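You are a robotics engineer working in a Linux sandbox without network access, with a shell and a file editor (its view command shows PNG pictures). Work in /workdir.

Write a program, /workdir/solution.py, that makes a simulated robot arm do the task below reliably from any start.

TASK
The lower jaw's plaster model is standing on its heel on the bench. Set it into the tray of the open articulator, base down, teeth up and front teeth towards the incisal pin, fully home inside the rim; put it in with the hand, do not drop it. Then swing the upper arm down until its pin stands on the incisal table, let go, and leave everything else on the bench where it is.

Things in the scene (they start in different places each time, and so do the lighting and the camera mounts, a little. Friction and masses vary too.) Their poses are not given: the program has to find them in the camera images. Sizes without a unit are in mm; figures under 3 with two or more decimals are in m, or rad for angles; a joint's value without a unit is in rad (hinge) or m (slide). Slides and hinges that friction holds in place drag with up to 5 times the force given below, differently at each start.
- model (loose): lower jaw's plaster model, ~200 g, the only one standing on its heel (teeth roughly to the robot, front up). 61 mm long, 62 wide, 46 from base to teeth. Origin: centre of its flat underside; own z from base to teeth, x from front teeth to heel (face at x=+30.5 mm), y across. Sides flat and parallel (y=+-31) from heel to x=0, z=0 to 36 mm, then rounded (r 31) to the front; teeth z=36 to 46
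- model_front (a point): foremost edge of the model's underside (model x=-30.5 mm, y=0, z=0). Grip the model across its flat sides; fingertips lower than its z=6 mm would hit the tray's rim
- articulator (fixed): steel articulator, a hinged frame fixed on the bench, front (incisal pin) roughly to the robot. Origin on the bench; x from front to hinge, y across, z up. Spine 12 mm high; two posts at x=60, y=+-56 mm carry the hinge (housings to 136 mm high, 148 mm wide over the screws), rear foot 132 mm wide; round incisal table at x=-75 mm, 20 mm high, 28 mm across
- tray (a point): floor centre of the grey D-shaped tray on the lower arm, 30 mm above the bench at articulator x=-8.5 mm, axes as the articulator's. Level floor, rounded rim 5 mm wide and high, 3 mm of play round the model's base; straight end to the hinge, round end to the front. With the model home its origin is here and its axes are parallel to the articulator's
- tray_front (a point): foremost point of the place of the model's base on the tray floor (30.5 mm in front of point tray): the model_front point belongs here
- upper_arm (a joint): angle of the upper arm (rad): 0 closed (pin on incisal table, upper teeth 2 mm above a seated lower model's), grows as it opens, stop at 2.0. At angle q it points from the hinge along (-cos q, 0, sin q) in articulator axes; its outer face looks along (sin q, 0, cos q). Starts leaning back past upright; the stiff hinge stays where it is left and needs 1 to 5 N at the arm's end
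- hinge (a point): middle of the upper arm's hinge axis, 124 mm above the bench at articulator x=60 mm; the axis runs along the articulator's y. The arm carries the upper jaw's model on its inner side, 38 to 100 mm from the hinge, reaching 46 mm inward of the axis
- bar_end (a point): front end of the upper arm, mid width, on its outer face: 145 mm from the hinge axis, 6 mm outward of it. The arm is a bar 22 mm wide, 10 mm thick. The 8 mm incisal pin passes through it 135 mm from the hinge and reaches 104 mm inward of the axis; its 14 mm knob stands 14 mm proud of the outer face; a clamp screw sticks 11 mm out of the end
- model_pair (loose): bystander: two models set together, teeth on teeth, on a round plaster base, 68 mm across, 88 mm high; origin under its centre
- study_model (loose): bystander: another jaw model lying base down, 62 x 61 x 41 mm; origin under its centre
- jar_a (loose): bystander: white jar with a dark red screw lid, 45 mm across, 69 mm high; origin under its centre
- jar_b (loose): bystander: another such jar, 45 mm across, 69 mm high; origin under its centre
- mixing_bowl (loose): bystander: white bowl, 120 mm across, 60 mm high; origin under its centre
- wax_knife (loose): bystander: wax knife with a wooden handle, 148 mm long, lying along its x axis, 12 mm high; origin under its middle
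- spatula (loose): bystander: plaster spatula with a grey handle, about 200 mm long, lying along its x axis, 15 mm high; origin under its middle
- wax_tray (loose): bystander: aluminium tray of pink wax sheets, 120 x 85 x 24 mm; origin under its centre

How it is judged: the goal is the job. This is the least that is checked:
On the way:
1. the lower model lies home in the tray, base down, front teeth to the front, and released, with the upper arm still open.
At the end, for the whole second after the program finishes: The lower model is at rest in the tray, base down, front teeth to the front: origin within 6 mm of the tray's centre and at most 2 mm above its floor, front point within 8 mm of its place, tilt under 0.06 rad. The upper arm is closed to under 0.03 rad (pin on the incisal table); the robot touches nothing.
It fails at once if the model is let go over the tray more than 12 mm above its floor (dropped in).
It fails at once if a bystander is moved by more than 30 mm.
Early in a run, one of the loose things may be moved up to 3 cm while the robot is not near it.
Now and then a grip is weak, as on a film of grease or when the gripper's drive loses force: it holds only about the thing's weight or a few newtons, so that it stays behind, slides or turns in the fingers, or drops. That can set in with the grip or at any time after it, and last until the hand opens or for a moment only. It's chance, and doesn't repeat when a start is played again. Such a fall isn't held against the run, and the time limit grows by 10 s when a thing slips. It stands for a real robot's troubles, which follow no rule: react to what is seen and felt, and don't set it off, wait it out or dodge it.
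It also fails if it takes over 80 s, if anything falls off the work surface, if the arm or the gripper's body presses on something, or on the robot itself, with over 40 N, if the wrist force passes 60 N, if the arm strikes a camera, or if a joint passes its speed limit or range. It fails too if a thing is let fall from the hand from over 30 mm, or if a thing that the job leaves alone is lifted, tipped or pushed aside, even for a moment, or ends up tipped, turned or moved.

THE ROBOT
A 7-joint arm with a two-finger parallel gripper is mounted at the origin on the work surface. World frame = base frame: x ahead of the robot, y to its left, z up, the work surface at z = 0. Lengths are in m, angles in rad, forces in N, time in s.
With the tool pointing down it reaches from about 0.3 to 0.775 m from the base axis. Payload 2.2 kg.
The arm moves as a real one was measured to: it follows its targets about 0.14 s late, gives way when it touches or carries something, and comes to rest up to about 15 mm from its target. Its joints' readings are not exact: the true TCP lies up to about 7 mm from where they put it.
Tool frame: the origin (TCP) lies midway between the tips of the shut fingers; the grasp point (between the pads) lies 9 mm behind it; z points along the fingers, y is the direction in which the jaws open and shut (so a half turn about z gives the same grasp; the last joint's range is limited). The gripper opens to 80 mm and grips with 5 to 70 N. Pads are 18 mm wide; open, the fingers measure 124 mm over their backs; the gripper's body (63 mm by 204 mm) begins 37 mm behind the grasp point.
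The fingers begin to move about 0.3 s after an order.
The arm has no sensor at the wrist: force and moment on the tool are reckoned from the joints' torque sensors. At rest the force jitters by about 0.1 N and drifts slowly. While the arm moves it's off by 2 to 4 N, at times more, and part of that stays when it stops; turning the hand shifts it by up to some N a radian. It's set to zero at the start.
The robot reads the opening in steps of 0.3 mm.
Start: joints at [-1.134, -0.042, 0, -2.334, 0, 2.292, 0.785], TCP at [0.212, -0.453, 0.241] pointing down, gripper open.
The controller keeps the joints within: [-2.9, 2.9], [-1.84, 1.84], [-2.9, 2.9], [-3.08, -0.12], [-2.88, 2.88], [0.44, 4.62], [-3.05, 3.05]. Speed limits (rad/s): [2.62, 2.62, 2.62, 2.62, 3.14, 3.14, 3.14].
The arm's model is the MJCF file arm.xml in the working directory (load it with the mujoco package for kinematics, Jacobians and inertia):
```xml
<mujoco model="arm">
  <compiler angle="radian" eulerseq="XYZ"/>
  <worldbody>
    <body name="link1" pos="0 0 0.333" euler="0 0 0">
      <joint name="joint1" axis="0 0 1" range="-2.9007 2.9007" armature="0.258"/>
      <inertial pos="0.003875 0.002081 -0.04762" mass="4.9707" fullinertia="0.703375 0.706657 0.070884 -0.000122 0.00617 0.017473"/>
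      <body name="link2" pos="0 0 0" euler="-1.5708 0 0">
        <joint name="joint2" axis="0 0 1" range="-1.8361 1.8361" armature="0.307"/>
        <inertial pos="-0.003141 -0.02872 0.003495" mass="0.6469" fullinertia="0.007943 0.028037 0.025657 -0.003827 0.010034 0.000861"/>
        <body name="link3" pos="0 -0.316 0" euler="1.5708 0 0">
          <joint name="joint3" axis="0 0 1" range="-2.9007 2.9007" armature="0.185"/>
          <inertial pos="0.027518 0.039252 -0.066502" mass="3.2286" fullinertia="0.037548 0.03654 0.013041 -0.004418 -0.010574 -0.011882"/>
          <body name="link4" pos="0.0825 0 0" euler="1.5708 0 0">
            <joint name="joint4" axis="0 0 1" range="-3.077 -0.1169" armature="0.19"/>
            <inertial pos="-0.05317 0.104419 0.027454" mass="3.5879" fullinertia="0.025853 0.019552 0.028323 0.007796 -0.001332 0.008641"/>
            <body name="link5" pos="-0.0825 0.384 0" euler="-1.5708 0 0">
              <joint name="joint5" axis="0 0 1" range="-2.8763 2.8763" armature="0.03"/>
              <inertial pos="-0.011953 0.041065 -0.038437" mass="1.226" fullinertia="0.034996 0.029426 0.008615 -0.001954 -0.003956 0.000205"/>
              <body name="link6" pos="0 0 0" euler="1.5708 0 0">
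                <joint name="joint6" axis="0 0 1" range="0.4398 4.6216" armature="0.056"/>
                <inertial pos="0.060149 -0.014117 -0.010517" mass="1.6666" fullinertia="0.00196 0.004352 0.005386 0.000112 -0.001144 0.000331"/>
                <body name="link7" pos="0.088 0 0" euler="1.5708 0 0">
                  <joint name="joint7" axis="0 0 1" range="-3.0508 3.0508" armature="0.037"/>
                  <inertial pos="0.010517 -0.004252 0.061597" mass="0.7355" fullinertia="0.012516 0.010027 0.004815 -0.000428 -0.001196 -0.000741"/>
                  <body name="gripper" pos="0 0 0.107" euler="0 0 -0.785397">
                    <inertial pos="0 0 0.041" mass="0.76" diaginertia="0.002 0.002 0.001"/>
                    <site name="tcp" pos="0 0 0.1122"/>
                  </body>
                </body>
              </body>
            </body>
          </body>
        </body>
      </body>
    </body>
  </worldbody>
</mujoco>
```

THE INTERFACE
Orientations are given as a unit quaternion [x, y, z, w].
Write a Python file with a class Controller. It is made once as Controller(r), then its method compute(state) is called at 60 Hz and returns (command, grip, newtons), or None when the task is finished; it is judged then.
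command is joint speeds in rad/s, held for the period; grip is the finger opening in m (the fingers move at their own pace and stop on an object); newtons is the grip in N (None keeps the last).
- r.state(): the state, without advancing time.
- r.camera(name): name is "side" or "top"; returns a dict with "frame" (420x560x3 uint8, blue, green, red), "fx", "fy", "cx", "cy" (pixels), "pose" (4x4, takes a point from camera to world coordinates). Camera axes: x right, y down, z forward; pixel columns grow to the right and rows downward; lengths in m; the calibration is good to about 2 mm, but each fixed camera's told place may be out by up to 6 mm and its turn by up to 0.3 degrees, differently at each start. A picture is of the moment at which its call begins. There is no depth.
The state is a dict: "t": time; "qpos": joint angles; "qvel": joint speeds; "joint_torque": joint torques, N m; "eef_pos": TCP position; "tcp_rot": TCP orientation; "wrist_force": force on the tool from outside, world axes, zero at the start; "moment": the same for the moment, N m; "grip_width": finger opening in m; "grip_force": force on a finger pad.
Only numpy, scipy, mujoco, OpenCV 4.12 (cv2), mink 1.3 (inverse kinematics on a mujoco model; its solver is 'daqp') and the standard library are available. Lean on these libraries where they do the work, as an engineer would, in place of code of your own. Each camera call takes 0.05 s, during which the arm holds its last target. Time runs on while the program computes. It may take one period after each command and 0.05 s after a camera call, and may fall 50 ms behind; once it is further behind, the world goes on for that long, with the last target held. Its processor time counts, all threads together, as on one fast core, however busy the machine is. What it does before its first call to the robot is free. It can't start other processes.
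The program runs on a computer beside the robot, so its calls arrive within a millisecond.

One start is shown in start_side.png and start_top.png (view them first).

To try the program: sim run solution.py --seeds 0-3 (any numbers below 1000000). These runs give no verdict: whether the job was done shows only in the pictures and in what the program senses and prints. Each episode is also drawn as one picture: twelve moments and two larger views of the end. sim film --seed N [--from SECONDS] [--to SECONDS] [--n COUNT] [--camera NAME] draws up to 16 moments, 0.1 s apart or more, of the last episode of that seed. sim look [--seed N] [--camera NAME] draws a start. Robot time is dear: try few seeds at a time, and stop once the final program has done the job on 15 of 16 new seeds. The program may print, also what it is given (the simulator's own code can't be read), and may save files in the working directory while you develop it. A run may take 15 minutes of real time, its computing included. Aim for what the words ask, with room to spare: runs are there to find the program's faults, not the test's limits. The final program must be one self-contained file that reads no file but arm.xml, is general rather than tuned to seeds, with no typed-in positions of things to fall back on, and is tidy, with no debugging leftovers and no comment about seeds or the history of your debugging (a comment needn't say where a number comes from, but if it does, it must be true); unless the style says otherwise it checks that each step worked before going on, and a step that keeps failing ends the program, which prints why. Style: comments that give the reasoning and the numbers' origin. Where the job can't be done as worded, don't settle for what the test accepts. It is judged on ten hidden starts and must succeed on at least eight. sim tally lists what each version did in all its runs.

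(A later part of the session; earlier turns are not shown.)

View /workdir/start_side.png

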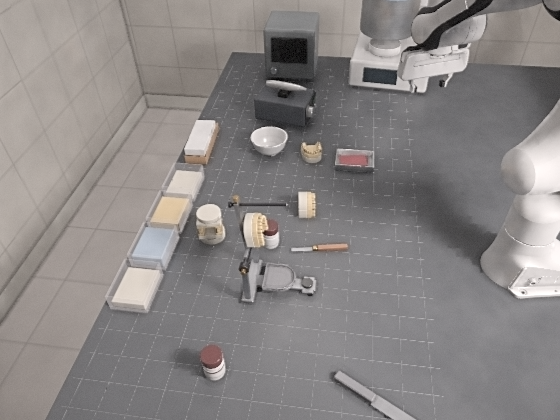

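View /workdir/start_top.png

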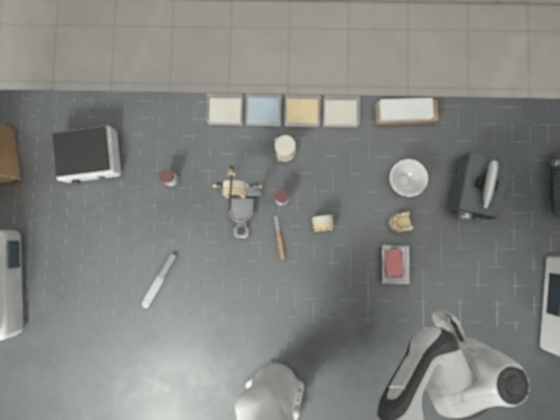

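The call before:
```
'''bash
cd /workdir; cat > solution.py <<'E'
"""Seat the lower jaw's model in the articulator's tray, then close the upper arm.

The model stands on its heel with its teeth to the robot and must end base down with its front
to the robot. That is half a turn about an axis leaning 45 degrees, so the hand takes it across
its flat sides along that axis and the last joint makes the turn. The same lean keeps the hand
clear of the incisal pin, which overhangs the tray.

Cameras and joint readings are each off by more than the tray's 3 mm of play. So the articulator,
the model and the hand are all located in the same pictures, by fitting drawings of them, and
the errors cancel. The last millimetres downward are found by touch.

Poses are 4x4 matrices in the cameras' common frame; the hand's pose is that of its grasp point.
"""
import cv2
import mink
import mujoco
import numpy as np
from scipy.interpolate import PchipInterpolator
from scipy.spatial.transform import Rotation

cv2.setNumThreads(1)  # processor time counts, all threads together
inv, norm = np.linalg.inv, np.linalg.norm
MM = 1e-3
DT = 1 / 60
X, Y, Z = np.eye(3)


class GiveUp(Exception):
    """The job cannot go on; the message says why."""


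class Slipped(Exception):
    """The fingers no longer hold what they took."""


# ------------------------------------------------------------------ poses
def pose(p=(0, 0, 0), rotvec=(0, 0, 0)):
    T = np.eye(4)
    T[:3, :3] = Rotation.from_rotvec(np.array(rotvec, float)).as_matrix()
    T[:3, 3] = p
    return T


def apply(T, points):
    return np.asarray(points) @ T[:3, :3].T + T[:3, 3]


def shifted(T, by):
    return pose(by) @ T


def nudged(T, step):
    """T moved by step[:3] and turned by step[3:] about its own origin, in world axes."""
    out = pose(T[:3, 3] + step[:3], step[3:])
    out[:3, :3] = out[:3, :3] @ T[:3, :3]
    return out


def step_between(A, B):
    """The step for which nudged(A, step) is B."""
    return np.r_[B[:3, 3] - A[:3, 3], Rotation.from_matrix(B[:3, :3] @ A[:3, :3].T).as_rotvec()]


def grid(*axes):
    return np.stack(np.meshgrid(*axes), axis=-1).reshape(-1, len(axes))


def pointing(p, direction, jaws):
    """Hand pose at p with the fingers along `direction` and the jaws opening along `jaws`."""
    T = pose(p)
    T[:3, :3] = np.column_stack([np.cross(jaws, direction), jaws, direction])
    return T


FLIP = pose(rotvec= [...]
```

```text
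seed 1: ran (31.5 s, 3.68 s of it while the program computed)
  peaks (forces smoothed over 0.04 s; joint_speed as a share of its limit): {'wrist_N': 4.84, 'joint_speed': 0.85}
  printed:
          [0.0] match_model 0.88
          [0.0] fit_model [574.8 200.   34.3]
          [5.7] fit_hand [-3.2  3.7 -2.9] total [-3.2  3.7 -2.9] track d [1.4 1.1 0.9] [ 0.1 -0.5 -0. ]
          [5.7] match_model 0.88
          [5.7] fit_model rel [123.9 334.6   5.2] [-208.7   26.6  208.6] over 333.4
          [7.0] fit_hand [-0.1  0.3 -0.5] total [-3.3  4.1 -3.4] track d [-1.1  0.5 -0.6] [0.2 0.3 0.2]
          [7.0] match_model 0.88
          [7.0] fit_model rel [123.9 334.6   5.1] [-208.9   26.4  208.7] over 333.5
          [16.4] fit_hand [1.6 3.3 0.8] total [-1.7  7.3 -2.6] track d [ 0.7  0.4 -2.2] [ 0.4 -0.1 -0.1]
          [16.4] fit_held 0.64 d [13.6  0.  11.5] [ 0.  16.3  0. ] grasp [-2.2 -0.  45.7] rel [ 1.7  3.3 34.8] [ 0.4 16.2 -0.1] over 3.0
          [18.2] fit_hand [-0.8  0.5  1.1] total [-2.5  7.8 -1.5] track d [ 0.9 -0.3 -0.1] [ 0.1 -0.2 -0. ]
          [18.2] fit_held 0.63 d [ 1.6 -0.   1.6] [  0.  -12.5   0. ] grasp [ 3.3  0.  47.9] rel [ 0.6  0.2 12.8] [  0.  -12.8  -0.1] over 0.4
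          [20.0] fit_hand [ 0.2 -0.1 -0.6] total [-2.4  7.8 -2.2] track d [-0.  -0.5  0.9] [-0.1 -0.1 -0. ]
          [20.0] fit_held 0.61 d [ 7.1  0.  10.4] [0.  2.1 0. ] grasp [-0.8 -0.  60.1] rel [ 2.9 -0.6  2. ] [-0.1  2.1 -0. ] over 2.9
          [21.4] fit_hand [0.4 0.5 0.2] total [-2.   8.2 -2. ] track d [ 0.3 -0.9 -0. ] [-0.3 -0.2 -0.1]
          [21.4] fit_held 0.57 d [-1.4  0.  -4.7] [ 0.  -2.5  0. ] grasp [ 3.2 -0.  55.9] rel [-1.9 -0.8 18.3] [-0.4 -2.6 -0.1] over 1.9
          [22.4] fit_hand [-0.1 -1.2 -1. ] total [-2.1  7.  -3. ] track d [ 0.9 -0.4  0.2] [-0.4  0.4 -0. ]
          [22.4] fit_held 0.61 d [ 3.1  0.  15.2] [ 0.  -7.8  0. ] grasp [-0.4 -0.  68.8] rel [ 9.1 -1.9  0.5] [-0.3 -7.4 -0. ] over 9.0
          [25.0] fit_hand [0.3 0.6 0.1] total [-1.8  7.6 -2.8] track d [ 0.4 -0.4  0.9] [-0.2 -0.2  0.1]
          [25.0] fit_held 0.68 d [   2.    -0.  -103.4] [  0.  149.9   0. ] grasp [11.1  0.  70.3] rel [-70.6   0.   70. ] [ -0.3 149.8  -0.1] over 46.1
     25.0 s  the model is not down yet
    Stopped: no clear path for the arm.
    data/run1799223969.1.pk
seed 2: ran (38.02 s, 6.58 s of it while the program computed)
  peaks (forces smoothed over 0.04 s; joint_speed as a share of its limit): {'wrist_N': 4.14, 'joint_speed': 0.78}
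  printed:
          [0.0] match_model 0.91
          [0.0] fit_model [ 586.6 -139.4   30.6]
          [4.5] fit_hand [ 2.3  5.2 -3.6] total [ 2.3  5.2 -3.6] track d [ 0.9 -0.6  1.5] [-0.3 -0.3  0.2]
          [4.5] match_model 0.90
          [4.5] fit_model rel [ 102.7 -262.5   -0.1] [-221.7    1.   221.7] over 262.3
          [13.7] fit_hand [ 0.1 -1.  -0.4] total [ 2.4  4.2 -4. ] track d [ 0.3 -0.3 -3. ] [-0.6  0.3  0.4]
          [13.7] fit_held 0.64 d [ 2.8 -0.  -1.5] [0.  3.7 0. ] grasp [ 5.8  0.  28.5] rel [-2.4 -1.4 49.7] [-0.7  3.8  0.4] over 2.6
          [15.4] fit_hand [0.2 0.3 0.1] total [ 2.6  4.4 -3.9] track d [ 0.8  0.4 -0.5] [-0.1 -0.3 -0.1]
          [15.4] fit_held 0.66 d [-0.2  0.  -1. ] [0.  1.8 0. ] grasp [ 5.9  0.  27.8] rel [ 0.3  0.8 14.4] [-0.   1.5 -0.1] over 0.6
          [17.6] fit_hand [-0.1 -0.2 -0.3] total [ 2.4  4.3 -4.2] track d [ 0.3 -0.1  2.3] [-0.  -0.5 -0. ]
          [17.6] fit_held 0.65 d [0.4 0.  0.2] [0.  0.1 0. ] grasp [ 6.   0.  28.3] rel [ 0.3 -0.2  0. ] [ 0.1 -0.3 -0. ] over 0.3
     17.6 s  the model is not down yet
          [18.9] fit_hand [-0.2  0.3  0.1] total [ 2.3  4.6 -4.2] track d [ 0.1 -0.3 -0.5] [ 0.1 -0.1 -0. ]
          [18.9] fit_held 0.66 d [-0.7  0.  -0.6] [0.  0.5 0. ] grasp [ 5.8  0.  27.4] rel [-0.  -0.  14.5] [ 0.1  0.4 -0. ] over -0.0
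          [21.1] fit_hand [ 0.2 -0.4 -0. ] total [ 2.5  4.2 -4.2] track d [0.2 0.  2. ] [-0.1 -0.5 -0. ]
          [21.1] fit_held 0.64 d [0.4 0.  0.8] [ 0.  -0.9  0. ] grasp [ 5.7  0.  28.1] rel [ 1.  -0.3  0.4] [ 0.  -1.4 -0. ] over 1.0
     21.1 s  the model is not down yet
          [22.9] fit_hand [0.  0.3 0.3] total [ 2.5  4.5 -3.9] track d [-0.2 -0.2 -0.9] [-0.1 -0.  -0. ]
          [22.9] fit_held 0.66 d [-0.6  0.  -0.8] [0.  1.4 0. ] grasp [ 5.5  0.  27.2] rel [-0.4  0.1 14.4] [-0.1  1.4 -0. ] over 0.2
          [25.0] fit_hand [-0.1 -0.3 -0.7] total [ 2.4  4.2 -4.5] track d [0.3 0.1 2.2] [ 0.  -0.5  0. ]
          [25.0] fit_held 0.65 d [0.7 0.  0.3] [ 0.  -0.3  0. ] grasp [ 5.8  0.  27.8] rel [ 0.2 -0.1  0.6] [ 0.1 -0.7  0. ] over 0.2
     25.0 s  the model is not down yet
          [26.4] fit_hand [-0.3  0.4  0.2] total [ 2.2  4.6 -4.3] track d [ 0.2 -0.6 -0.4] [ 0.1 -0.  -0.1]
          [26.4] fit_held 0.66 d [-0.3  0.   0.1] [ 0.  -0.7  0. ] grasp [ 5.8  0.  27.7] rel [ 0.2 -0.2 14. ] [ 0.1 -0.7 -0.1] over 0.2
          [28.6] fit_hand [ 0.2 -0.4 -0.3] total [ 2.4  4.3 -4.6] track d [ 0.3 -0.2  2.1] [-0.1 -0.4 -0. ]
          [28.6] fit_held 0.66 d [0.2 0.  0.7] [ 0.  -1.4  0. ] grasp [ 5.8  0.  28.3] rel [ 1.2 -0.4 -0.3] [ 0.  -1.8 -0. ] over 1.2
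     28.6 s  the model is not down yet
          [30.0] fit_hand [-0.2  0.1  0.1] total [ 2.2  4.4 -4.5] track d [ 0.5  0.1 -0.4] [-0.  -0.1 -0.1]
          [30.0] fit_held 0.65 d [-0.5  0.  -0.9] [0.  1.8 0. ] grasp [ 5.6  0.  27.4] rel [-0.1  0.2 14.7] [ 0.   1.7 -0.1] over 0.1
          [32.2] fit_hand [ 0.3 -0.1  0.1] total [ 2.5  4.3 -4.3] track d [ 0.4 -0.1  1.9] [-0.1 -0.5 -0. ]
          [32.2] fit_held 0.65 d [0.4 0.  1. ] [ 0.  -2.4  0. ] grasp [ 5.8  0.  28.3] rel [ 1.3 -0.1  0.1] [ 0.  -2.9 -0. ] over 1.3
     32.2 s  the model is not down yet
          [33.7] fit_hand [-0.7 -0.4 -0.6] total [ 1.8  3.9 -4.9] track d [0.8 0.2 0.4] [ 0. -0.  0.]
          [33.7] fit_held 0.65 d [-0.2  0.  -0.4] [0.  1.6 0. ] grasp [ 5.5  0.  27.9] rel [-0.  -0.1 14.3] [0.  1.6 0. ] over -0.0
          [35.9] fit_hand [0.6 0.7 0.7] total [ 2.4  4.5 -4.2] track d [ 0.5 -0.2  2.2] [-0.  -0.4 -0.1]
          [35.9] fit_held 0.66 d [0.1 0.  0.2] [ 0.  -1.4  0. ] grasp [ 5.8  0.  28. ] rel [1.1 0.7 0.2] [ 0.1 -1.8 -0.1] over 1.1
     35.9 s  the model is not down yet
    Stopped: the model would not go down into its place.
    data/run1799223993.8.pk
seed 1 drawn, picture: /workdir/pics/film_18_1.png
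seed 2 drawn, picture: /workdir/pics/film_18_2.png
2 run
```

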